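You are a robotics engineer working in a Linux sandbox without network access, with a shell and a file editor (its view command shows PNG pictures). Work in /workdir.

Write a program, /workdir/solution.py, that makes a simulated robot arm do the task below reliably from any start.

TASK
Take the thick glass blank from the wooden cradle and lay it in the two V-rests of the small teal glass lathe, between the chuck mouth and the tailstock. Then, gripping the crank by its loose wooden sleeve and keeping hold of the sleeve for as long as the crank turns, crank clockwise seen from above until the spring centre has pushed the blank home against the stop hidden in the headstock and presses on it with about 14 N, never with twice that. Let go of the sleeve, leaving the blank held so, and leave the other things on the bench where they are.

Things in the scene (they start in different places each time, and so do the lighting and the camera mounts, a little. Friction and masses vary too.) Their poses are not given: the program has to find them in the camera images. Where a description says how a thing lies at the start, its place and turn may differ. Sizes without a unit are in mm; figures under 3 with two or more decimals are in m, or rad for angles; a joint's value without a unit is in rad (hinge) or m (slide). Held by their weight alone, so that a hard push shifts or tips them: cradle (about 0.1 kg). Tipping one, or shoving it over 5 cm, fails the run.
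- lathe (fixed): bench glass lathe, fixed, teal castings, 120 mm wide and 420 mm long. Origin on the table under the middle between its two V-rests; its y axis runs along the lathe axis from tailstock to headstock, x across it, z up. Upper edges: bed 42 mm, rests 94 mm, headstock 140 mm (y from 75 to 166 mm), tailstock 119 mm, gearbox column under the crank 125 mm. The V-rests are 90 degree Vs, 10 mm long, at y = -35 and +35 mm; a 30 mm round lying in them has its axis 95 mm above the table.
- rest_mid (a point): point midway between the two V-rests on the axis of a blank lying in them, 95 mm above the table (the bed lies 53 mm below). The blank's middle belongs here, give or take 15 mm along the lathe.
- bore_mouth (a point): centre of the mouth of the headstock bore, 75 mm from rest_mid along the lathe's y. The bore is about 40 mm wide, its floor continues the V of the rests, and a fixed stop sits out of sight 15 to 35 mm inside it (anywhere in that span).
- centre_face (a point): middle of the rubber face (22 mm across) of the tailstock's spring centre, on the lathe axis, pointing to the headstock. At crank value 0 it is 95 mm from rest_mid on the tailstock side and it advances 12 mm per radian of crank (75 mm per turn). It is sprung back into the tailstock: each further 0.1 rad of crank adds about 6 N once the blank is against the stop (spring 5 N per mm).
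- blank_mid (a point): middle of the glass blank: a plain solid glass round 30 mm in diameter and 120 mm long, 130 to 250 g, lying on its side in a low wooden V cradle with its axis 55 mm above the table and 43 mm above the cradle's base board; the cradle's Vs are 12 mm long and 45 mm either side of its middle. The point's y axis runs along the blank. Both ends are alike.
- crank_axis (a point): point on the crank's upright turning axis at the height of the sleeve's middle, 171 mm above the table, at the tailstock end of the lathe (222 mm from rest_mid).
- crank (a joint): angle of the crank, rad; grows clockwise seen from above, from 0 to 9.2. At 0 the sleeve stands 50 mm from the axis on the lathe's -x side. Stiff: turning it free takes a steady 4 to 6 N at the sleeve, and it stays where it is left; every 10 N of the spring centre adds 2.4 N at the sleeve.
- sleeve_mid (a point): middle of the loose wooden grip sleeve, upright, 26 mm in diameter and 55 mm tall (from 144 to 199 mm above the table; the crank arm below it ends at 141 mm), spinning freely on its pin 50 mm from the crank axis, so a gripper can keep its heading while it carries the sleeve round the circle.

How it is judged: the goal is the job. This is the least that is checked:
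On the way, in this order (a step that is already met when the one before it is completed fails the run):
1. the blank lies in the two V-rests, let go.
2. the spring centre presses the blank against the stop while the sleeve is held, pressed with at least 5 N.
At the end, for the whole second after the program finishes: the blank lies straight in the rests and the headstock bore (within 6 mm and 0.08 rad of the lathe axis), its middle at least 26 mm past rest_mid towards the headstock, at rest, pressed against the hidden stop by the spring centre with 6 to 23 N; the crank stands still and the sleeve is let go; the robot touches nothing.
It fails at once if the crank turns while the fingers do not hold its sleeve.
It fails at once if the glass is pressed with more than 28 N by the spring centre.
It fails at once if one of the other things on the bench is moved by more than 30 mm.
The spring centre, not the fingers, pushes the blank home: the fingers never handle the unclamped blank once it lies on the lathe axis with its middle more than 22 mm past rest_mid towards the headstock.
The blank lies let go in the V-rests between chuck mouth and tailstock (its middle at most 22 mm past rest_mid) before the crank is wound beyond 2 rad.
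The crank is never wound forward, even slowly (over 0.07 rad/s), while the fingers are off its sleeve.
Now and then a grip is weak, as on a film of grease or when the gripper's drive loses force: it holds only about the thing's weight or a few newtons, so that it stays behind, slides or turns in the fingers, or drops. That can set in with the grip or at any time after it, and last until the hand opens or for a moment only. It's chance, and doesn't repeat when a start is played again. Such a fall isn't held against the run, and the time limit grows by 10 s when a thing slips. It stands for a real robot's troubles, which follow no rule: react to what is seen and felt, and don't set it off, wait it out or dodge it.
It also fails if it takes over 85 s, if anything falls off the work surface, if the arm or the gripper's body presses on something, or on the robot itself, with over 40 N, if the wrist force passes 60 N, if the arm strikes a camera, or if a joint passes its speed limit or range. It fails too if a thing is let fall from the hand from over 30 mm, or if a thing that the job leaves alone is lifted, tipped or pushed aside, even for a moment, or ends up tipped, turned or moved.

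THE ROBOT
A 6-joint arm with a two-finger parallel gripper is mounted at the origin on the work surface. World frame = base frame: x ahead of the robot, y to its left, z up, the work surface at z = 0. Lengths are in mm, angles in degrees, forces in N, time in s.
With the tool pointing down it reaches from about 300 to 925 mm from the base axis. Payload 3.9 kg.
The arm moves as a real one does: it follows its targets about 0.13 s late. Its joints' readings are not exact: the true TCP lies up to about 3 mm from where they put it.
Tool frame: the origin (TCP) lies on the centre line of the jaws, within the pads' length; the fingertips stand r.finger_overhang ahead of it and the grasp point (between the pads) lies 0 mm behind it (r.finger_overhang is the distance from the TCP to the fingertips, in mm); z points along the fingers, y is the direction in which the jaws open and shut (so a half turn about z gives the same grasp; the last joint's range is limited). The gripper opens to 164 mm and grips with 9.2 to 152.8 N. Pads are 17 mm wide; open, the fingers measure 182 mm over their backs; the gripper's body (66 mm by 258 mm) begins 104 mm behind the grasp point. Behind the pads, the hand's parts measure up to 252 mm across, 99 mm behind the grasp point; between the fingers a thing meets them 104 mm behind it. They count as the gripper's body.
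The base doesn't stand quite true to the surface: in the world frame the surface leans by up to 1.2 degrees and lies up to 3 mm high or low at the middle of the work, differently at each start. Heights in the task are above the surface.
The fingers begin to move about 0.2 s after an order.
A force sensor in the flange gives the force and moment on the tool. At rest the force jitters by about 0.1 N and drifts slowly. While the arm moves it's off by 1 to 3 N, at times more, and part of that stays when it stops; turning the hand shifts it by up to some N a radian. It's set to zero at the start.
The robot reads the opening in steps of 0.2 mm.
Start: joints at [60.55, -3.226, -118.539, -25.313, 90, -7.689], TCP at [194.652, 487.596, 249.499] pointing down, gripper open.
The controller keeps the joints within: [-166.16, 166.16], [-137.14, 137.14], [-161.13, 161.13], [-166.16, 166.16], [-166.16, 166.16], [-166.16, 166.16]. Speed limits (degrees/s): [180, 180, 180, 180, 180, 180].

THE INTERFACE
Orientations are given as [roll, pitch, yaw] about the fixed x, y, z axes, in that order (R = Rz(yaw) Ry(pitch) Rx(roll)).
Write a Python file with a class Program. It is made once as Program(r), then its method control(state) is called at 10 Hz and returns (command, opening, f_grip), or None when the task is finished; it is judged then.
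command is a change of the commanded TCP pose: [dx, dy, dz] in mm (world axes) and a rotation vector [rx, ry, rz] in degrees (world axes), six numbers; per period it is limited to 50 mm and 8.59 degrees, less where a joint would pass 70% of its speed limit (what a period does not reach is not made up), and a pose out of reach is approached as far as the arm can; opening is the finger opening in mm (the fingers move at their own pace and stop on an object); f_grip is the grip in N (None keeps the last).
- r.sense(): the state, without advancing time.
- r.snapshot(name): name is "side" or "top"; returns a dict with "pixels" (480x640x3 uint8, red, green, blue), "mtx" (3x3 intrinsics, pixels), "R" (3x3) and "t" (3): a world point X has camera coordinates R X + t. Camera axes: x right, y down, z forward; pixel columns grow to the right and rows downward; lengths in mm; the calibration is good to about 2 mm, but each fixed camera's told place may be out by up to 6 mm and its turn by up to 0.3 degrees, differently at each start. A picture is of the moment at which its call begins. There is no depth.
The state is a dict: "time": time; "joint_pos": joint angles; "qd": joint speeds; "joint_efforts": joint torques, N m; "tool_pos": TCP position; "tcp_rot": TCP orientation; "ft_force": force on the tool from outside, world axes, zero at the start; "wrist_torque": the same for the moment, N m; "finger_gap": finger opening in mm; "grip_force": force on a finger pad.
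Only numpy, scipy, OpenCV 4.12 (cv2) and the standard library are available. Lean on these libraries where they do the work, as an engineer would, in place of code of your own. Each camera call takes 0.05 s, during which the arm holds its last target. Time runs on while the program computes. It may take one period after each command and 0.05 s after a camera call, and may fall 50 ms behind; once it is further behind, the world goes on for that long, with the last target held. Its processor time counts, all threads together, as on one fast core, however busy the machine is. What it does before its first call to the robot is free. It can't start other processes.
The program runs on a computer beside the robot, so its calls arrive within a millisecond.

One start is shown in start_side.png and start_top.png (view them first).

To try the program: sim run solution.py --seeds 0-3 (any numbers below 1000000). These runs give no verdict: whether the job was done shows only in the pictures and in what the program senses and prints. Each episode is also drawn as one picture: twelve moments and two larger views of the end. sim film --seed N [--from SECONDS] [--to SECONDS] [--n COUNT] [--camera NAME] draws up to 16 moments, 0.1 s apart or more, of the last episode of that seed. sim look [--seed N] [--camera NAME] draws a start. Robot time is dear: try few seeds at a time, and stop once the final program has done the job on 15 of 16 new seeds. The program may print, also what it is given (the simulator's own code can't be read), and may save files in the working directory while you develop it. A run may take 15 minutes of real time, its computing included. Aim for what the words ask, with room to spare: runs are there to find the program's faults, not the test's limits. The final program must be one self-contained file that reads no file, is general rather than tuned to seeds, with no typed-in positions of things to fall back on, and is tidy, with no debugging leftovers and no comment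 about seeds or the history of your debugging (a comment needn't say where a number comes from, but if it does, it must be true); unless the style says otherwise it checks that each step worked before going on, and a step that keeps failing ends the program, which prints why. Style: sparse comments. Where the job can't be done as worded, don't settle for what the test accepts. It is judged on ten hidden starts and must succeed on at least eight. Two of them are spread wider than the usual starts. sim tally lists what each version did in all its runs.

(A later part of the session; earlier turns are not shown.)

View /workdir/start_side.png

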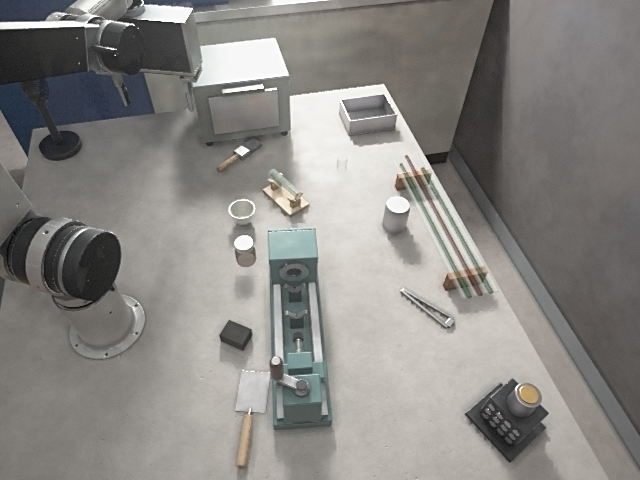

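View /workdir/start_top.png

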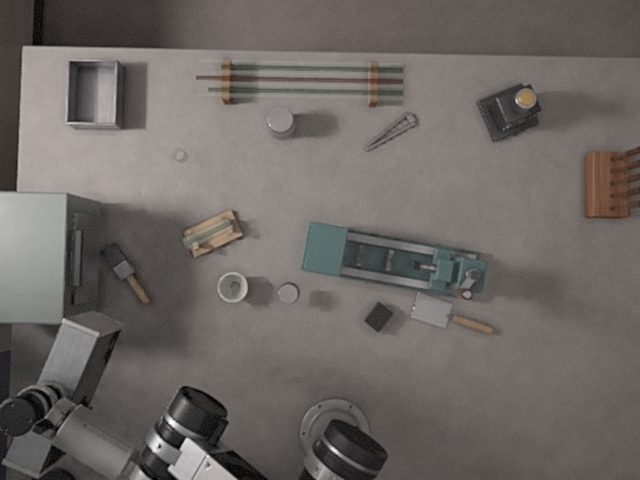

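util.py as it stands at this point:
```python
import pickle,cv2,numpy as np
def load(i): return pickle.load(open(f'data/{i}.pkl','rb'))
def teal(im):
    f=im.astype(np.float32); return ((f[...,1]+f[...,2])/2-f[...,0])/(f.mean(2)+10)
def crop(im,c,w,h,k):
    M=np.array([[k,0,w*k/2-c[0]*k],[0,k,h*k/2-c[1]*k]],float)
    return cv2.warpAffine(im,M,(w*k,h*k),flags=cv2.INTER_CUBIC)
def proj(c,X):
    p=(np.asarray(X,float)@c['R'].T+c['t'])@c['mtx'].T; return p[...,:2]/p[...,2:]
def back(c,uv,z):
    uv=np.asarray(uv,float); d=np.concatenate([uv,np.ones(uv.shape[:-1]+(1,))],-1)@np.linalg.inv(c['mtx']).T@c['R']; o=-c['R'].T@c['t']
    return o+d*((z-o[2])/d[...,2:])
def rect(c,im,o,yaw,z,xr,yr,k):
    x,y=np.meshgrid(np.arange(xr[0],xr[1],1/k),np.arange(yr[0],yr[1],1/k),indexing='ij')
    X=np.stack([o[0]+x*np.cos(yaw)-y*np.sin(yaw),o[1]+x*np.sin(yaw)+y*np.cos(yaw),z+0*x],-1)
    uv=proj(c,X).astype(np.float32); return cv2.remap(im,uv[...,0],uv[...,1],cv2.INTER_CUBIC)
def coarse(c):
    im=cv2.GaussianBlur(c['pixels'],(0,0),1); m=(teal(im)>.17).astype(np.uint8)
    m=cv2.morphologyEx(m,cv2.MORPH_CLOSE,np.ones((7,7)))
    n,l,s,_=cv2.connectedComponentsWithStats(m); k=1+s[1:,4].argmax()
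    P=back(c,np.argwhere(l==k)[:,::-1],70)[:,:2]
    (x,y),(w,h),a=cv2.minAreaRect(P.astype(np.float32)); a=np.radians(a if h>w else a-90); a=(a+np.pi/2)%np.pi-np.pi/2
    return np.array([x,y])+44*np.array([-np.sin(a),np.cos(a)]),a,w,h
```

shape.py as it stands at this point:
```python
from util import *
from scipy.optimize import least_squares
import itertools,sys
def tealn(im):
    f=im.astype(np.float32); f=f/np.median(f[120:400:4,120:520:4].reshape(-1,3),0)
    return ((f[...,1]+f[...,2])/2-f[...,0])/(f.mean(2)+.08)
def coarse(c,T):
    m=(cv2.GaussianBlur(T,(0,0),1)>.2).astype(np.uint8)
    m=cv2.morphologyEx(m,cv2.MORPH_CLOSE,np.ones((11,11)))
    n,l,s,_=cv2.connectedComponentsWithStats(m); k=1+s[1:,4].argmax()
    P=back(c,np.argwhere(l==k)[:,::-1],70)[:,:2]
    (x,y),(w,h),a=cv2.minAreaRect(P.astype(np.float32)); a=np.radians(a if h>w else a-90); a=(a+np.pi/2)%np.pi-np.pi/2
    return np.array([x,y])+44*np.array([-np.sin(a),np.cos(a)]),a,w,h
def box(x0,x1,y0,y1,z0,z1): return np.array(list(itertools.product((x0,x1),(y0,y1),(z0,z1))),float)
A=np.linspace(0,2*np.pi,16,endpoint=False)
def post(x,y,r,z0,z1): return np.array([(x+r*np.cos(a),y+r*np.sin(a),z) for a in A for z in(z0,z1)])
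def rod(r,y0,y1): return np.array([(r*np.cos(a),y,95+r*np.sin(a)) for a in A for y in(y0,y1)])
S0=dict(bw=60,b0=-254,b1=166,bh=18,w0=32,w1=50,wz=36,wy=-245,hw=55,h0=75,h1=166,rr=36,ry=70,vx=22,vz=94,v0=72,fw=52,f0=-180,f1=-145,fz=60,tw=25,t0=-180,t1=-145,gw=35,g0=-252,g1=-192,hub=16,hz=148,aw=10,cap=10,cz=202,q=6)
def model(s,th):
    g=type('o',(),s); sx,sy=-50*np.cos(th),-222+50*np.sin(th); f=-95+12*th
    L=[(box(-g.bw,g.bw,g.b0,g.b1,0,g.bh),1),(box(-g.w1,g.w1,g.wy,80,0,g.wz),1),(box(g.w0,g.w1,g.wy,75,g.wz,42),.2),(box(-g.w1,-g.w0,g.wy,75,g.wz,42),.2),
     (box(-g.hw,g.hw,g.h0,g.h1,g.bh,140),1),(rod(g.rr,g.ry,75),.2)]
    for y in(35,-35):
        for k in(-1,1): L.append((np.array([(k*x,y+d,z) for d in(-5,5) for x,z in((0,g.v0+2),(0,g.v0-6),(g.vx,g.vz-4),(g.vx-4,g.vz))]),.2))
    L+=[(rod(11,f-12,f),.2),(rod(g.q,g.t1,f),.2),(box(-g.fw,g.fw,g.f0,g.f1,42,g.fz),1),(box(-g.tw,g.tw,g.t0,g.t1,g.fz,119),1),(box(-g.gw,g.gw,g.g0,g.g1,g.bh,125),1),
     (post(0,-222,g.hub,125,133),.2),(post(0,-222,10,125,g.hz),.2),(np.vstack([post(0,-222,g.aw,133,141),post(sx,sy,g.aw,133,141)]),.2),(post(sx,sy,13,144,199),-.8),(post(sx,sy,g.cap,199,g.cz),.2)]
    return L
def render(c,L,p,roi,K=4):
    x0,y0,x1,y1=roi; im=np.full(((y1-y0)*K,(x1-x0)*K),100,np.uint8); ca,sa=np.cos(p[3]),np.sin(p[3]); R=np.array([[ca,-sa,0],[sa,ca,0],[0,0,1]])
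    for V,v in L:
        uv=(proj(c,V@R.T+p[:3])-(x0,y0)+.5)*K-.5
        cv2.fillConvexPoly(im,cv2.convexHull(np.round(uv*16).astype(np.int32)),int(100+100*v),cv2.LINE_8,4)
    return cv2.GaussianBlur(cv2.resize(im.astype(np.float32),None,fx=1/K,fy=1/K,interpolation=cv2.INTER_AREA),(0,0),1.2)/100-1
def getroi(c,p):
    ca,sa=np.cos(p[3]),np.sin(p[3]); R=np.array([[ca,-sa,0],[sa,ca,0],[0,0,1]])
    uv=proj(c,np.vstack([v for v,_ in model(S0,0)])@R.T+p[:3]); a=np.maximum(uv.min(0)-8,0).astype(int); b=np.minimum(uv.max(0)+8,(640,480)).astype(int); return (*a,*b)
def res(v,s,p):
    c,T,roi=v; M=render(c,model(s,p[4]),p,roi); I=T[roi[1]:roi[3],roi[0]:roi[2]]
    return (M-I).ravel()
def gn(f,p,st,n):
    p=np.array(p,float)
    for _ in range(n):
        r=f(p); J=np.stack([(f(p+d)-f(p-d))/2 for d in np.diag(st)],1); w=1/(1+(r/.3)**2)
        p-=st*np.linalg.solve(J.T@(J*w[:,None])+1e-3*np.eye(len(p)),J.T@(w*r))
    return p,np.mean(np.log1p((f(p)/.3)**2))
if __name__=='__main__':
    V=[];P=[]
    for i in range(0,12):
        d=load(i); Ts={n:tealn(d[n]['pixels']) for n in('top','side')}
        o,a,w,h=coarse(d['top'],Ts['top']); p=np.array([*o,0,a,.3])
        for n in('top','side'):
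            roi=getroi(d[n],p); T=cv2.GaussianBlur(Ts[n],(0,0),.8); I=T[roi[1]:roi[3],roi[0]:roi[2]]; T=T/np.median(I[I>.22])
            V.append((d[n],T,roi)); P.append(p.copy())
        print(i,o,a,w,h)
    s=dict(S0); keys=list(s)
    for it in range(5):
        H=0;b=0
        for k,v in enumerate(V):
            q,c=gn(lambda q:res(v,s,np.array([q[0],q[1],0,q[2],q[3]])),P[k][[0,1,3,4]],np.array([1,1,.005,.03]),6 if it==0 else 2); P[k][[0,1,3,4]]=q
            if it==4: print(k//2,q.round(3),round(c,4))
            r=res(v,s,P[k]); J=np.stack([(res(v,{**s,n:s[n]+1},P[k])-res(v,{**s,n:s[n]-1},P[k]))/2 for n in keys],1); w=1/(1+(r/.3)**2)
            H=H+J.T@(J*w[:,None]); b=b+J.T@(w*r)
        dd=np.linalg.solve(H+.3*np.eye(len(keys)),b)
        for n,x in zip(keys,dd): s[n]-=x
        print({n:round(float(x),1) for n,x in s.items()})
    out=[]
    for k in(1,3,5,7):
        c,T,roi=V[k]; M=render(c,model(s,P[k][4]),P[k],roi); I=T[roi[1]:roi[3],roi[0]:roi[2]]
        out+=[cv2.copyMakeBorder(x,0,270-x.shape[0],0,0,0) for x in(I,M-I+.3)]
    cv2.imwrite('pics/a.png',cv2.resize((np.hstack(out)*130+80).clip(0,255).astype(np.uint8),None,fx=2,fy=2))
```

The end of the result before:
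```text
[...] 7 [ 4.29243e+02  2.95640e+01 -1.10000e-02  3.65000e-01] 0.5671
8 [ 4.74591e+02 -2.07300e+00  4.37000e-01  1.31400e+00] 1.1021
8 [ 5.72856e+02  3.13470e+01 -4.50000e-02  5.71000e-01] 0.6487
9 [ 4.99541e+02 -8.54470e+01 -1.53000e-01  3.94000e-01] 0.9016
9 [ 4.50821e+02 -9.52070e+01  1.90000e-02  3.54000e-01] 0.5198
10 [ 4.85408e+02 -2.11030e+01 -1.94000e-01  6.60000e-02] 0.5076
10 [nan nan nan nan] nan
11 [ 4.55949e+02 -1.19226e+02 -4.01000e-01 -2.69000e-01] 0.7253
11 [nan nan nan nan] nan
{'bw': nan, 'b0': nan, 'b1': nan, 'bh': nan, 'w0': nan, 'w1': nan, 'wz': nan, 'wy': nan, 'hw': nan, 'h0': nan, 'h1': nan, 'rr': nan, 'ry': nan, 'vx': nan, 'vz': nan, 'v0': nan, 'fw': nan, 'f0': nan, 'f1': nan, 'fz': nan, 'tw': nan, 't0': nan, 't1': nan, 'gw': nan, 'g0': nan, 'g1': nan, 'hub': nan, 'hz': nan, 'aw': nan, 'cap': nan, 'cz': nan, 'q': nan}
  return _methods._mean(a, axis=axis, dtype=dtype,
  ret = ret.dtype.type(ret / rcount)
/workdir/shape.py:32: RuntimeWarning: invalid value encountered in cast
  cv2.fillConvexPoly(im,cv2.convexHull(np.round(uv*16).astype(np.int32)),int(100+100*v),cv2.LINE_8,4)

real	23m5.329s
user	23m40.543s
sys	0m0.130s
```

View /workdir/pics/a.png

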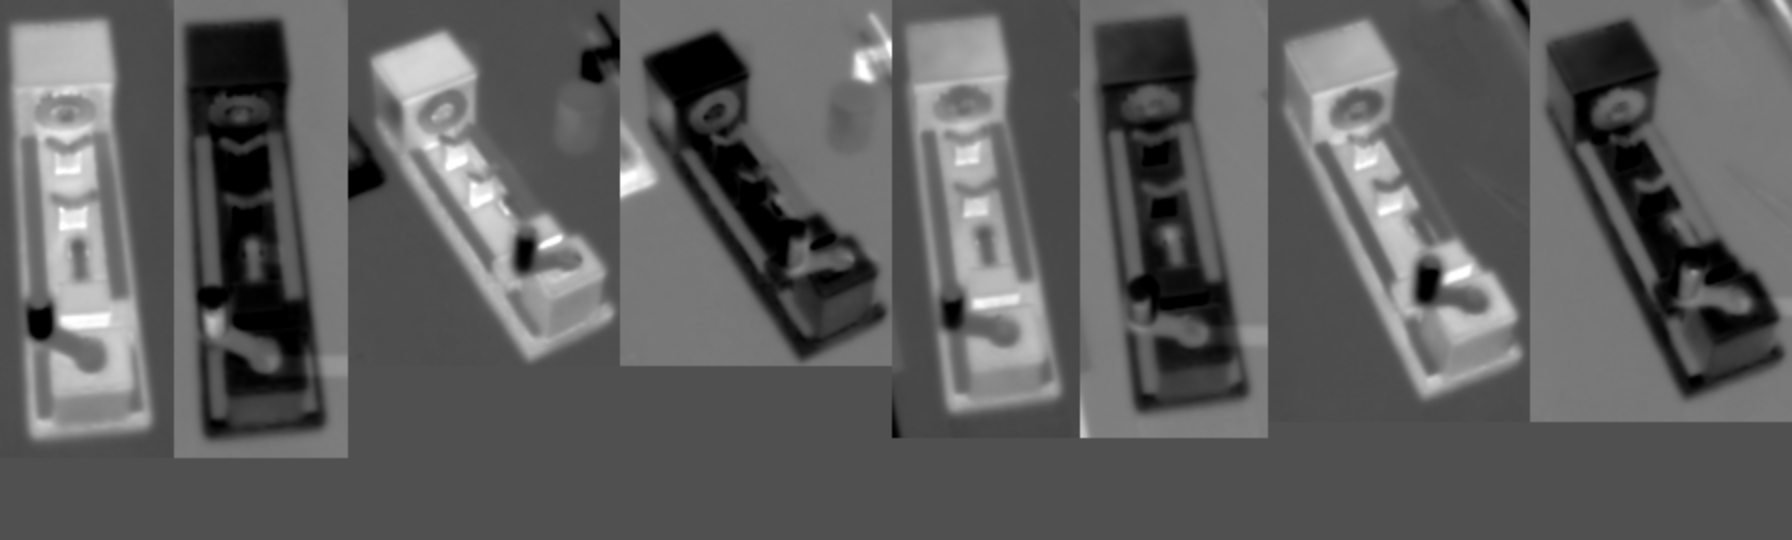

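```bash
cd /workdir; python3 - <<'E'
import re
s=open('shape.py').read()
s=s.replace("    return ((f[...,1]+f[...,2])/2-f[...,0])/(f.mean(2)+.08)","    return (f[...,1]-f[...,0])/(f.mean(2)+.15)")
s=s.replace("m=(cv2.GaussianBlur(T,(0,0),1)>.2).astype(np.uint8)","T=cv2.GaussianBlur(T,(0,0),1); m=(T>.5*np.percentile(T,99.3)).astype(np.uint8)")
s=s.replace("T=T/np.median(I[I>.22])","sc=np.median(I[I>.55*np.percentile(I,95)]); T=np.clip(T/sc,-.8,1.1); print(n,sc)")
s=s.replace("range(5):","range(4):").replace("it==4","it==3").replace("K=4","K=3")
open('shape.py','w').write(s)
E
export OMP_NUM_THREADS=1; time timeout 600 python3 shape.py
```

View /workdir/pics/a.png

```text
top 0.19582528
side 0.16513565
0 [ 476.91476039 -133.17888979] -0.2037189070597749 432.5389709472656 125.57001495361328
top 0.19285801
side 0.16066127
1 [580.35764085 139.98490548] 0.17854754067418654 130.0289306640625 433.8922424316406
top 0.23635519
side 0.15191357
2 [501.36559502 -97.16133598] -0.16572997937423062 431.3207702636719 123.72653198242188
top 0.19279325
side 0.14083749
3 [578.75088601 -35.48372998] 0.03086855455348636 126.93223571777344 433.01312255859375
top 0.2255529
side 0.1280134
4 [529.20611978 -46.32658966] -0.17430162965875962 433.31365966796875 125.46507263183594
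top 0.23338455
side 0.13281472
5 [595.8681323   64.94075095] -0.09152019665084543 434.5760803222656 130.93006896972656
top 0.19456863
side 0.18233414
6 [476.12709578 -31.08082956] -0.05894600809365036 434.803466796875 122.12356567382812
top 0.20538293
side 0.13037978
7 [452.90633912  24.20619489] -0.10851063177333309 434.6375427246094 122.62342071533203
top 0.22353272
side 0.14227521
8 [548.36522768  36.88321491] 0.10592069929085257 127.09761810302734 435.98370361328125
top 0.21091443
side 0.11064513
9 [ 441.98011746 -100.05157561] 0.10588602826241122 119.25432586669922 433.77288818359375
top 0.18392551
side 0.09628152
10 [504.6395263   61.08649621] -0.1411494019869628 435.5467529296875 122.17767333984375
top 0.19217697
side 0.11355378
11 [ 402.16195927 -121.62703672] -0.18494668400996983 433.2532043457031 119.09815979003906
{'bw': 59.3, 'b0': -253.0, 'b1': 164.7, 'bh': 20.9, 'w0': 31.4, 'w1': 52.1, 'wz': 35.8, 'wy': -244.8, 'hw': 54.8, 'h0': 76.9, 'h1': 165.3, 'rr': 34.0, 'ry': 69.9, 'vx': 24.0, 'vz': 94.2, 'v0': 72.0, 'fw': 51.4, 'f0': -180.1, 'f1': -144.8, 'fz': 62.1, 'tw': 24.6, 't0': -180.0, 't1': -145.7, 'gw': 35.1, 'g0': -250.7, 'g1': -193.5, 'hub': 15.7, 'hz': 145.0, 'aw': 10.2, 'cap': 10.7, 'cz': 202.2, 'q': 7.0}
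{'bw': 59.1, 'b0': -252.5, 'b1': 162.7, 'bh': 23.9, 'w0': 31.3, 'w1': 52.9, 'wz': 37.0, 'wy': -245.2, 'hw': 54.7, 'h0': 77.9, 'h1': 164.9, 'rr': 32.8, 'ry': 69.9, 'vx': 25.1, 'vz': 94.3, 'v0': 72.0, 'fw': 51.7, 'f0': -179.9, 'f1': -144.8, 'fz': 63.5, 'tw': 24.3, 't0': -180.0, 't1': -146.1, 'gw': 35.1, 'g0': -250.1, 'g1': -194.4, 'hub': 15.5, 'hz': 142.7, 'aw': 10.3, 'cap': 11.2, 'cz': 202.4, 'q': 7.2}
{'bw': 58.9, 'b0': -252.1, 'b1': 160.9, 'bh': 26.0, 'w0': 31.3, 'w1': 53.1, 'wz': 37.6, 'wy': -245.4, 'hw': 54.7, 'h0': 78.5, 'h1': 164.8, 'rr': 32.1, 'ry': 70.0, 'vx': 25.5, 'vz': 94.1, 'v0': 72.0, 'fw': 51.9, 'f0': -179.8, 'f1': -144.8, 'fz': 64.3, 'tw': 24.2, 't0': -180.1, 't1': -146.3, 'gw': 35.0, 'g0': -249.8, 'g1': -195.2, 'hub': 15.4, 'hz': 141.5, 'aw': 10.3, 'cap': 11.5, 'cz': 202.6, 'q': 7.3}
0 [ 4.77868e+02 -1.29743e+02 -1.97000e-01  4.56000e-01] 0.064
0 [ 4.71194e+02 -1.30177e+02 -1.94000e-01  4.87000e-01] 0.1363
1 [5.80289e+02 1.36032e+02 1.80000e-01 1.91000e-01] 0.085
1 [5.85745e+02 1.21380e+02 1.76000e-01 2.30000e-01] 0.1715
2 [ 5.01011e+02 -9.34810e+01 -1.65000e-01  2.54000e-01] 0.0617
2 [ 4.99924e+02 -8.87610e+01 -1.61000e-01  2.16000e-01] 0.1523
3 [ 5.81994e+02 -3.38980e+01  7.90000e-02  3.70000e-01] 0.1499
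3 [ 5.82848e+02 -3.04940e+01  7.50000e-02  3.62000e-01] 0.143
4 [ 5.28039e+02 -4.44700e+01 -1.73000e-01  5.70000e-01] 0.0628
4 [ 5.29651e+02 -4.13670e+01 -1.66000e-01  6.60000e-01] 0.1758
5 [ 5.94303e+02  6.22300e+01 -9.10000e-02  5.75000e-01] 0.0877
5 [ 5.9477e+02  6.4566e+01 -8.7000e-02  5.6600e-01] 0.1458
6 [ 4.77496e+02 -3.04750e+01 -4.60000e-02  4.79000e-01] 0.0876
6 [ 4.8312e+02 -1.9603e+01 -4.9000e-02  3.3300e-01] 0.1544
7 [ 4.53081e+02  2.21320e+01 -1.06000e-01  2.86000e-01] 0.0605
7 [ 4.50372e+02  2.84120e+01 -1.06000e-01  2.72000e-01] 0.1361
8 [5.47897e+02 3.68270e+01 1.10000e-01 5.22000e-01] 0.0651
8 [5.46628e+02 3.35890e+01 1.14000e-01 5.88000e-01] 0.1326
9 [ 4.41654e+02 -9.49880e+01  1.10000e-01  6.17000e-01] 0.0773
9 [ 4.31143e+02 -9.15560e+01  1.18000e-01  6.48000e-01] 0.1482
10 [ 5.0327e+02  5.8575e+01 -1.4400e-01  5.8600e-01] 0.0683
10 [ 5.01646e+02  7.01040e+01 -1.38000e-01  5.22000e-01] 0.2465
11 [ 4.02609e+02 -1.16614e+02 -1.85000e-01  9.10000e-02] 0.0865
11 [ 4.11261e+02 -1.14122e+02 -1.84000e-01  9.00000e-02] 0.2149
{'bw': 58.9, 'b0': -251.9, 'b1': 159.5, 'bh': 27.6, 'w0': 31.3, 'w1': 53.3, 'wz': 38.1, 'wy': -245.6, 'hw': 54.8, 'h0': 79.1, 'h1': 164.7, 'rr': 31.8, 'ry': 70.1, 'vx': 25.8, 'vz': 94.2, 'v0': 71.9, 'fw': 52.0, 'f0': -179.6, 'f1': -144.9, 'fz': 65.1, 'tw': 24.0, 't0': -180.3, 't1': -146.3, 'gw': 35.0, 'g0': -249.7, 'g1': -196.0, 'hub': 15.3, 'hz': 141.2, 'aw': 10.3, 'cap': 11.7, 'cz': 202.5, 'q': 7.3}

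real	0m8.971s
user	0m8.796s
sys	0m0.128s
```

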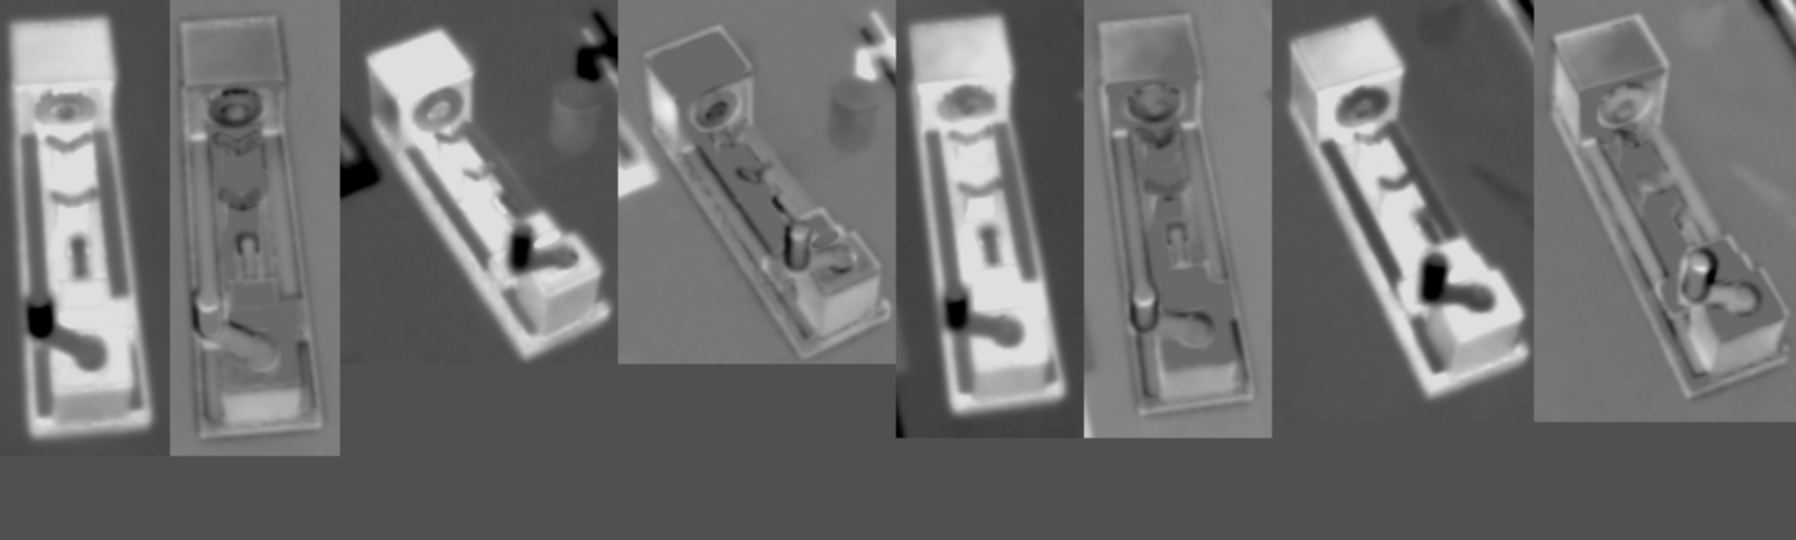

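```bash
cd /workdir; python3 - <<'E'
from util import *
def feat(d,n):
    f=(d[n]['pixels'].astype(np.float32)+d[n+'2']['pixels'])/2; f=f/np.median(f[120:400:4,120:520:4].reshape(-1,3),0); f=cv2.GaussianBlur(f,(0,0),.7)
    m=f.mean(2)+.15
    return np.minimum(f[...,1]-f[...,0],f[...,1]-f[...,2])/m,(f[...,0]-f[...,2])/m
rows=[]
for i in(0,6,10,17):
    d=load(i); r=[]
    for n in('top','side'):
        g,w=feat(d,n); r+=[(g*1500+80)[40:360,100:500],(w*400+80)[40:360,100:500]]
    rows.append(np.hstack(r))
cv2.imwrite('pics/a.png',np.vstack(rows).clip(0,255).astype(np.uint8))
E
```

View /workdir/pics/a.png

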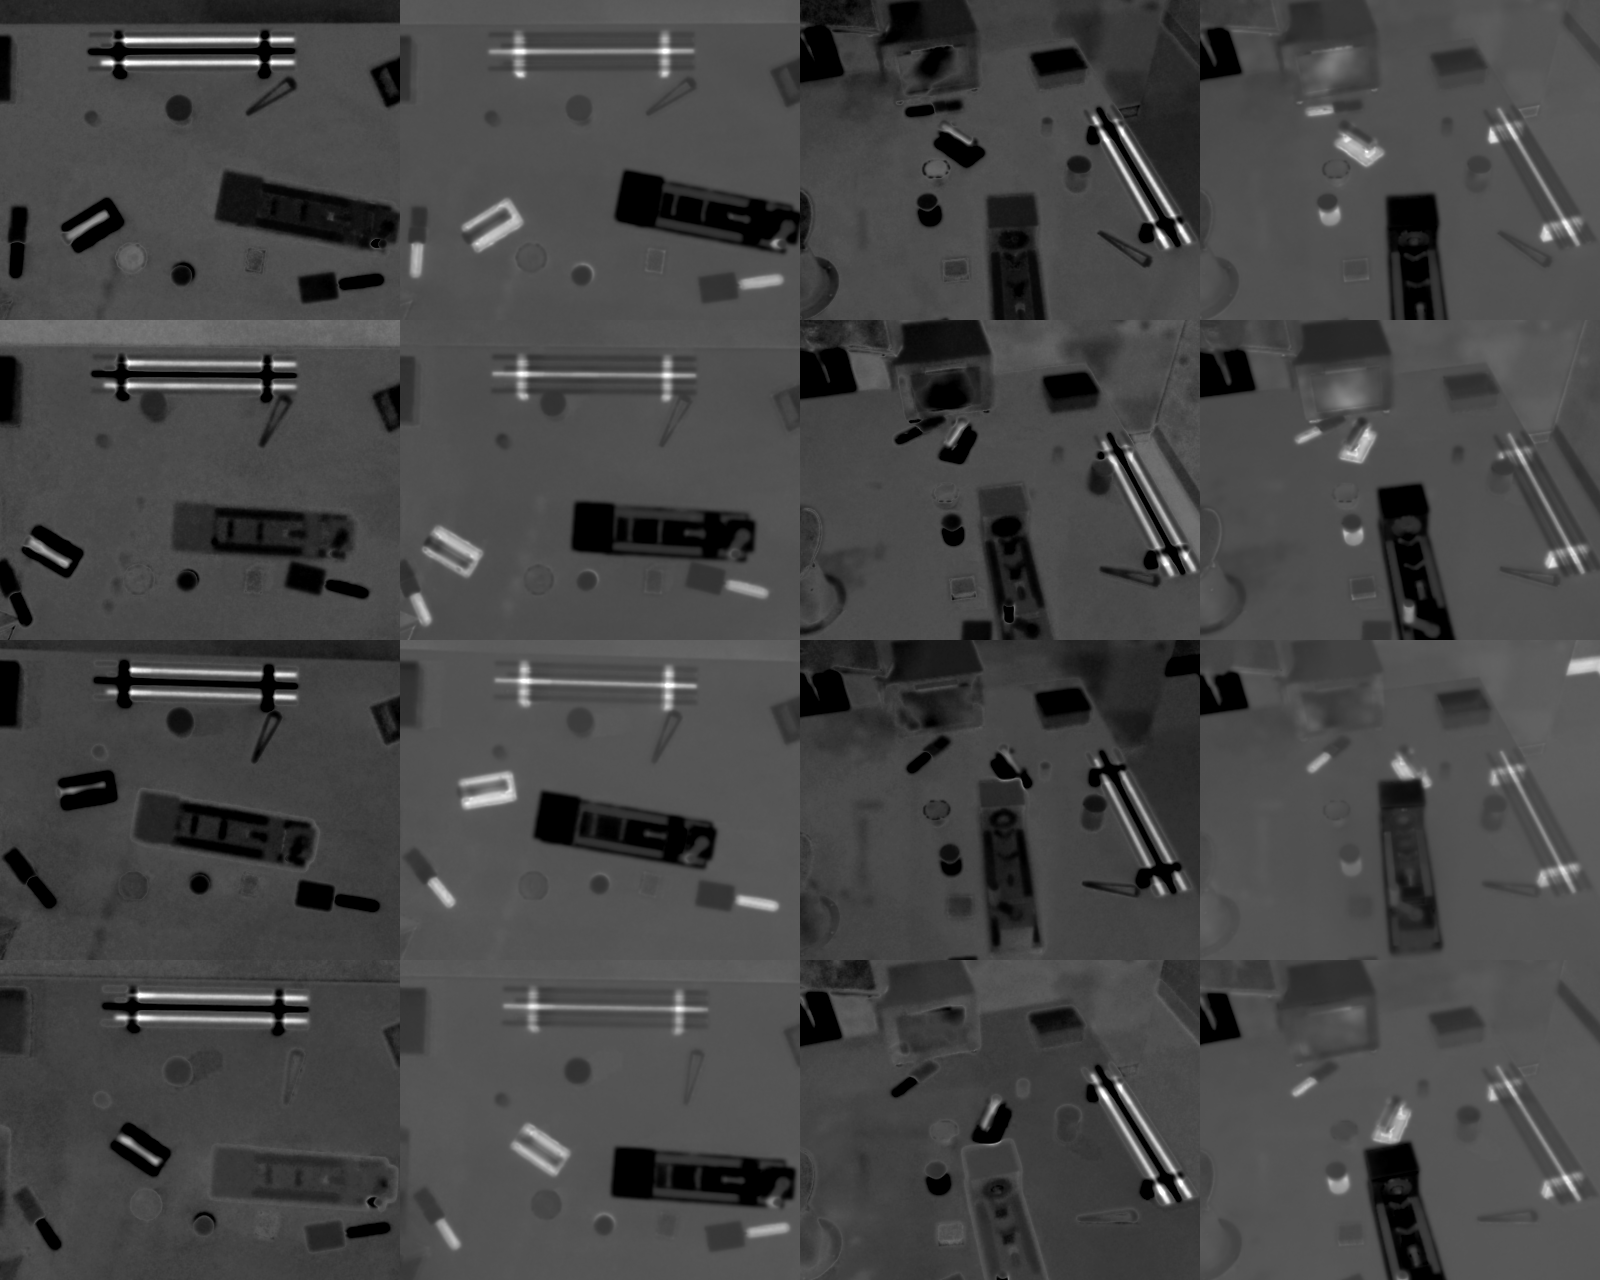

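```bash
cd /workdir; cat > vision.py <<'E'
"""Load a glass blank into the bench lathe and clamp it with the spring centre."""
import itertools

import cv2
import numpy as np
from scipy.spatial.transform import Rotation

cv2.setNumThreads(1)

# Lengths in mm, angles in rad, forces in N. A pose is (x, y, yaw).
PERIOD = 0.1
AXIS_Z = 95.0
CRADLE_Z = 55.0
BLANK_R = 15.0
CRANK_Y = -222.0
CRANK_R = 50.0
FEED = 12.0
UP = np.array([0.0, 0.0, 1.0])


class Failure(Exception):
    pass


def unit(angle):
    return np.array([np.cos(angle), np.sin(angle), 0.0])


def wrap(angle, period=2 * np.pi):
    return (angle + period / 2) % period - period / 2


def to_world(pose, points):
    turn = np.array([unit(pose[2]), unit(pose[2] + np.pi / 2), UP])
    return np.asarray(points, float) @ turn + (pose[0], pose[1], 0)


def to_local(pose, point):
    turn = np.array([unit(pose[2]), unit(pose[2] + np.pi / 2), UP])
    return turn @ (point - np.array([pose[0], pose[1], 0]))


# ---- Solid models: (convex vertex set, colour value), painted in order ----

RING = [(np.cos(a), np.sin(a)) for a in np.linspace(0, 2 * np.pi, 16, endpoint=False)]
TEAL, STEEL, BROWN = 1.0, 0.15, -0.8


def box(half_width, y0, y1, z0, z1, x=0.0):
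    return np.array(list(itertools.product((x - half_width, x + half_width), (y0, y1), (z0, z1))), float)


def post(x, y, radius, z0, z1):
    return np.array([(x + radius * c, y + radius * s, z) for c, s in RING for z in (z0, z1)])


def rod(radius, y0, y1, z):
    return np.array([(radius * c, y, z + radius * s) for c, s in RING for y in (y0, y1)])


def sleeve_xy(crank):
    return -CRANK_R * np.cos(crank), CRANK_Y + CRANK_R * np.sin(crank)


LATHE_BODY = [
    (box(59, -252, 163, 0, 24), TEAL), (box(52, -245, 80, 0, 38), TEAL),
    (box(10.5, -245, 75, 38, 42, 42), STEEL), (box(10.5, -245, 75, 38, 42, -42), STEEL),
    (box(55, 78, 165, 24, 140), TEAL), (rod(32, 71, 76, AXIS_Z), STEEL),
    *[(np.array([(side * x, y + d, z) for d in (-5, 5) for x, z in ((0, 74), (0, 66), (25, 90), (21, 94))]), STEEL)
      for y in (35, -35) for side in (-1, 1)]]
LATHE_TAIL = [
    (box(52, -180, -145, 42, 64), TEAL), (box(24, -180, -146, 64, 119), TEAL),
    (box(35, -250, -195, 24, 125), TEAL), (post(0, CRANK_Y, 15.5, 125, 133), STEEL)]


def lathe_model(crank):
    face = -95 + FEED * crank
    x, y = sleeve_xy(crank)
    centre = [(rod(11, face - 12, face, AXIS_Z), STEEL), (rod(7, -146, face, AXIS_Z), STEEL)]
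    arm = np.vstack([post(0, CRANK_Y, 10, 133, 141), post(x, y, 10, 133, 141)])
    handle = [(arm, STEEL), (post(x, y, 13, 144, 199), BROWN), (post(x, y, 11, 199, 202), STEEL)]
    return LATHE_BODY + centre + LATHE_TAIL + handle


def cradle_model(slide):
    board = [(box(35, -62, 62, 0, 12), 1.0)] + [(box(23, y - 6, y + 6, 12, 54), 1.0) for y in (-45, 45)]
    return board + [(rod(BLANK_R, slide - 60, slide + 60, CRADLE_Z), 0.55, 0.55),
                    (rod(7, slide - 57, slide + 57, CRADLE_Z), 0.2)]


class View:
    """Several frames of one camera, averaged and white-balanced on the bench."""

    def __init__(self, shots):
        self.K, self.R, self.t = (np.asarray(shots[0][k], float) for k in ("mtx", "R", "t"))
        rgb = np.mean([s["pixels"] for s in shots], axis=0, dtype=np.float32)
        rgb /= np.median(rgb[120:400:4, 120:520:4].reshape(-1, 3), axis=0)
        r, g, b = cv2.split(cv2.GaussianBlur(rgb, (0, 0), 0.8))
        light = (r + g + b) / 3 + 0.15
        self.teal = (g - r) / light
        self.wood = (r - b) / light
        self.green = np.minimum(g - r, g - b) / light

    def project(self, points):
        p = (points @ self.R.T + self.t) @ self.K.T
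        return p[..., :2] / p[..., 2:]

    def sample(self, image, points):
        uv = self.project(points).astype(np.float32)
        return cv2.remap(image, uv[..., 0], uv[..., 1], cv2.INTER_LINEAR)

    def search(self, image, z, patches, period, step=5.0):
        """Best pose and score, within reach, of a template of weighted rectangles lying at height z."""
        x, y = np.meshgrid(np.arange(100, 950, step), np.arange(-650, 650, step), indexing="ij")
        plan = self.sample(image, np.dstack([x, y, np.full_like(x, z)]))
        n = int(max(np.abs(p[:3]).max() for p in patches) * 1.3 / step)
        u, v = np.mgrid[-n:n + 1, -n:n + 1] * step
        best = (-np.inf, None)
        for yaw in np.arange(-period / 2, period / 2, 0.1):
            across, along = u * np.cos(yaw) + v * np.sin(yaw), v * np.cos(yaw) - u * np.sin(yaw)
            kernel = np.zeros(u.shape, np.float32)
            for half_width, y0, y1, weight in patches:
                kernel[(np.abs(across) <= half_width) & (along >= y0) & (along <= y1)] = weight
            kernel[kernel > 0] /= kernel[kernel > 0].sum()
            kernel[kernel < 0] /= -kernel[kernel < 0].sum()
            score = cv2.filter2D(plan, -1, kernel)
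            k = score.argmax()
            if score.flat[k] > best[0]:
                best = (score.flat[k], np.array([x.flat[k], y.flat[k], yaw]))
        return best[1], best[0]

    def window(self, points, margin=8):
        uv = self.project(points)
        low = np.clip(uv.min(0) - margin, 0, (630, 470)).astype(int)
        return low, np.clip(uv.max(0) + margin, low + 4, (640, 480)).astype(int)

    def render(self, solids, pose, window, fine=3):
        low, high = window
        canvas = np.full(((high - low) * fine)[::-1], 100, np.uint8)
        for vertices, value, *_ in solids:
            uv = (self.project(to_world(pose, vertices)) - low + 0.5) * fine - 0.5
            hull = cv2.convexHull(np.round(uv * 16).astype(np.int32))
            cv2.fillConvexPoly(canvas, hull, int(100 + 100 * value), cv2.LINE_8, 4)
        small = cv2.resize(canvas.astype(np.float32), tuple(high - low), interpolation=cv2.INTER_AREA)
        return cv2.GaussianBlur(small, (0, 0), 1.2) / 100 - 1

    def fit(self, image, model, start, steps, focus=None, rounds=10):
        """Fit (x, y, yaw, model parameter) by rendering. Returns them and the match's correlation."""
        p = np.array(start, float)
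        if focus is None:
            focus = np.vstack([s[0] for s in model(p[3])])
        low, high = window = self.window(to_world(p, focus))
        seen = image[low[1]:high[1], low[0]:high[0]].ravel()
        seen = np.clip(seen / np.median(seen[seen >= 0.55 * max(np.percentile(seen, 95), 0)]), -0.8, 1.1)
        probes = np.diag(steps)[np.nonzero(steps)]

        def draw(q):
            return self.render(model(q[3]), q, window).ravel()

        for _ in range(rounds):
            error = draw(p) - seen
            jac = np.stack([(draw(p + d) - draw(p - d)) / 2 for d in probes], axis=1)
            weighted = jac.T / (1 + (error / 0.4) ** 2)
            change = np.linalg.solve(weighted @ jac + 1e-3 * np.eye(len(probes)), weighted @ error)
            p -= 1.3 * np.clip(change, -4, 4) @ probes
            if np.abs(change).max() < 0.08:
                break
        return p, np.corrcoef(draw(p), seen)[0, 1]


def find_lathe(view, start=None):
    if start is None:
        outline = [(85, -285, 195, -1), (55, -250, 165, 0.5), (55, 78, 165, 1)]
        start = [*view.search(view.teal, 70, outline, 2 * np.pi, step=10.0)[0], 0.3]
    return view.fit(view.teal, lathe_model, start, (1, 1, 0.005, 0.03), rounds=16)


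def find_crank(view, lathe):
    """Crank angle from a fit of the crank end alone."""
    focus = box(62, -260, -165, 125, 202)
    return view.fit(view.teal, lathe_model, lathe, (1, 1, 0, 0.03), focus)[0][3]


def find_cradle(view):
    outline = [(55, -82, 82, -1), (35, -62, 62, 1), (12, -62, 62, 0)]
    pose = view.search(np.clip(view.wood, 0, 0.35), 20, outline, np.pi)[0]
    return view.fit(view.wood, cradle_model, [*pose, 0], (1, 1, 0.015, 1.5), rounds=14)
E
cat > tv.py <<'E'
from vision import *
import util,time
out=[]
for i in range(20):
    d=util.load(i); t0=time.process_time(); top=View([d['top'],d['top2']]); side=View([d['side'],d['side2']])
    a,qa=find_lathe(top); b,qb=find_lathe(side,a); ca,cb=find_crank(top,a),find_crank(side,b); c,qc=find_cradle(top)
    np.set_printoptions(precision=3,suppress=True,linewidth=200)
    print(i,a,(b-a),round(qa,2),round(qb,2),round(ca,2),round(cb,2),c,round(qc,2),round(time.process_time()-t0,2))
    cc=top.project(to_world(c,[0,0,30])); im=util.crop(d['top']['pixels'],cc,76,76,5).copy()
    for V in(box(35,-62,62,12,12),box(15,c[3]-60,c[3]+60,55,55)):
        cv2.polylines(im,[cv2.convexHull(((top.project(to_world(c,V))-cc)*5+190).astype(np.int32))],True,(255,0,0))
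    out.append(im[...,::-1])
cv2.imwrite('pics/a.png',np.vstack([np.hstack(out[k*5:k*5+5]) for k in range(4)]))
E
OMP_NUM_THREADS=1 python3 tv.py
```

View /workdir/pics/a.png

```text
0 [ 477.809 -129.794   -0.197    0.471] [-6.673 -0.548  0.003  0.019] 0.98 0.95 0.47 0.51 [ 627.612 -651.482   -1.576   70.946] 0.64 0.26
1 [580.297 135.839   0.179   0.204] [  5.631 -15.133  -0.004   0.008] 0.97 0.91 0.2 0.21 [ 578.686 -662.933   -0.041   10.247] 0.64 0.32
2 [500.926 -93.534  -0.165   0.264] [-1.024  4.495  0.004 -0.033] 0.98 0.96 0.25 0.26 [ 589.63  -669.591   -0.014   16.869] 0.63 0.25
3 [581.881 -33.909   0.079   0.384] [ 0.917  3.059 -0.005 -0.019] 0.96 0.94 0.38 0.36 [ 606.871 -662.69    -1.622   91.592] 0.71 0.27
4 [527.898 -44.771  -0.173   0.686] [ 1.771  3.269  0.007 -0.006] 0.98 0.94 0.67 0.66 [ 619.052 -657.662   -1.6     57.677] 0.68 0.3
5 [594.094  62.06   -0.091   0.602] [ 0.653  2.346  0.003 -0.032] 0.97 0.94 0.58 0.58 [ 579.588 -670.41     0.015  -18.357] 0.71 0.25
6 [477.479 -30.728  -0.045   0.545] [ 5.424 10.795 -0.005 -0.013] 0.97 0.95 0.6 0.55 [ 623.209 -660.302   -1.57    67.519] 0.72 0.28
7 [453.075  22.047  -0.107   0.296] [-2.817  6.174  0.001 -0.019] 0.98 0.97 0.3 0.27 [ 629.418 -657.285   -1.565   47.928] 0.67 0.24
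8 [547.881  36.769   0.11    0.526] [-1.543 -3.708  0.004  0.063] 0.97 0.95 0.54 0.57 [ 605.282 -659.763   -1.617   99.369] 0.71 0.25
9 [441.668 -95.213   0.109   0.695] [-10.621   3.466   0.009  -0.005] 0.96 0.93 0.7 0.67 [481.748 372.862  -0.211  -1.562] 0.95 0.26
10 [503.189  58.465  -0.143   0.6  ] [-1.611 11.313  0.004 -0.018] 0.98 0.89 0.61 0.6 [594.184 364.742   0.203   4.925] 0.94 0.27
11 [ 402.57  -116.642   -0.185    0.093] [ 8.657  2.347  0.001 -0.001] 0.97 0.92 0.09 0.12 [ 597.739 -656.169   -1.584   99.33 ] 0.65 0.27
12 [578.457  45.002  -0.113   0.472] [-5.896  3.899  0.008 -0.013] 0.98 0.94 0.48 0.42 [444.487 298.063  -0.765   2.988] 0.95 0.24
13 [598.014  52.014  -0.053   0.023] [-10.568  -1.      0.005   0.034] 0.96 0.87 0.04 0.04 [ 609.859 -651.794   -1.609   91.677] 0.61 0.31
14 [504.642 -17.254   0.149   0.265] [ 1.729 -5.394 -0.     0.015] 0.98 0.94 0.28 0.25 [ 604.04  -655.038   -1.624   99.916] 0.66 0.28
15 [639.27   -1.805  -0.182   0.01 ] [-2.511 -3.675 -0.002 -0.057] 0.97 0.92 0.0 -0.03 [ 582.66  -667.427    0.01    15.609] 0.62 0.29
16 [572.691 -97.974  -0.06    0.655] [ 6.299  6.859  0.006 -0.001] 0.97 0.94 0.67 0.62 [ 599.544 -665.545    1.542  -89.519] 0.75 0.3
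17 [443.604 -88.384  -0.052   0.526] [ 5.164 -6.742  0.001 -0.022] 0.97 0.94 0.52 0.51 [ 575.316 -666.699   -0.027  -66.088] 0.72 0.28
18 [631.122 128.504  -0.166   0.638] [-0.305  8.868 -0.002  0.006] 0.95 0.83 0.64 0.61 [471.753 290.906   0.148   8.927] 0.95 0.28
19 [539.44  -68.141  -0.173   0.468] [-1.447 -4.269  0.    -0.03 ] 0.98 0.94 0.45 0.44 [ 590.821 -665.09     0.003  -36.418] 0.72 0.27
```

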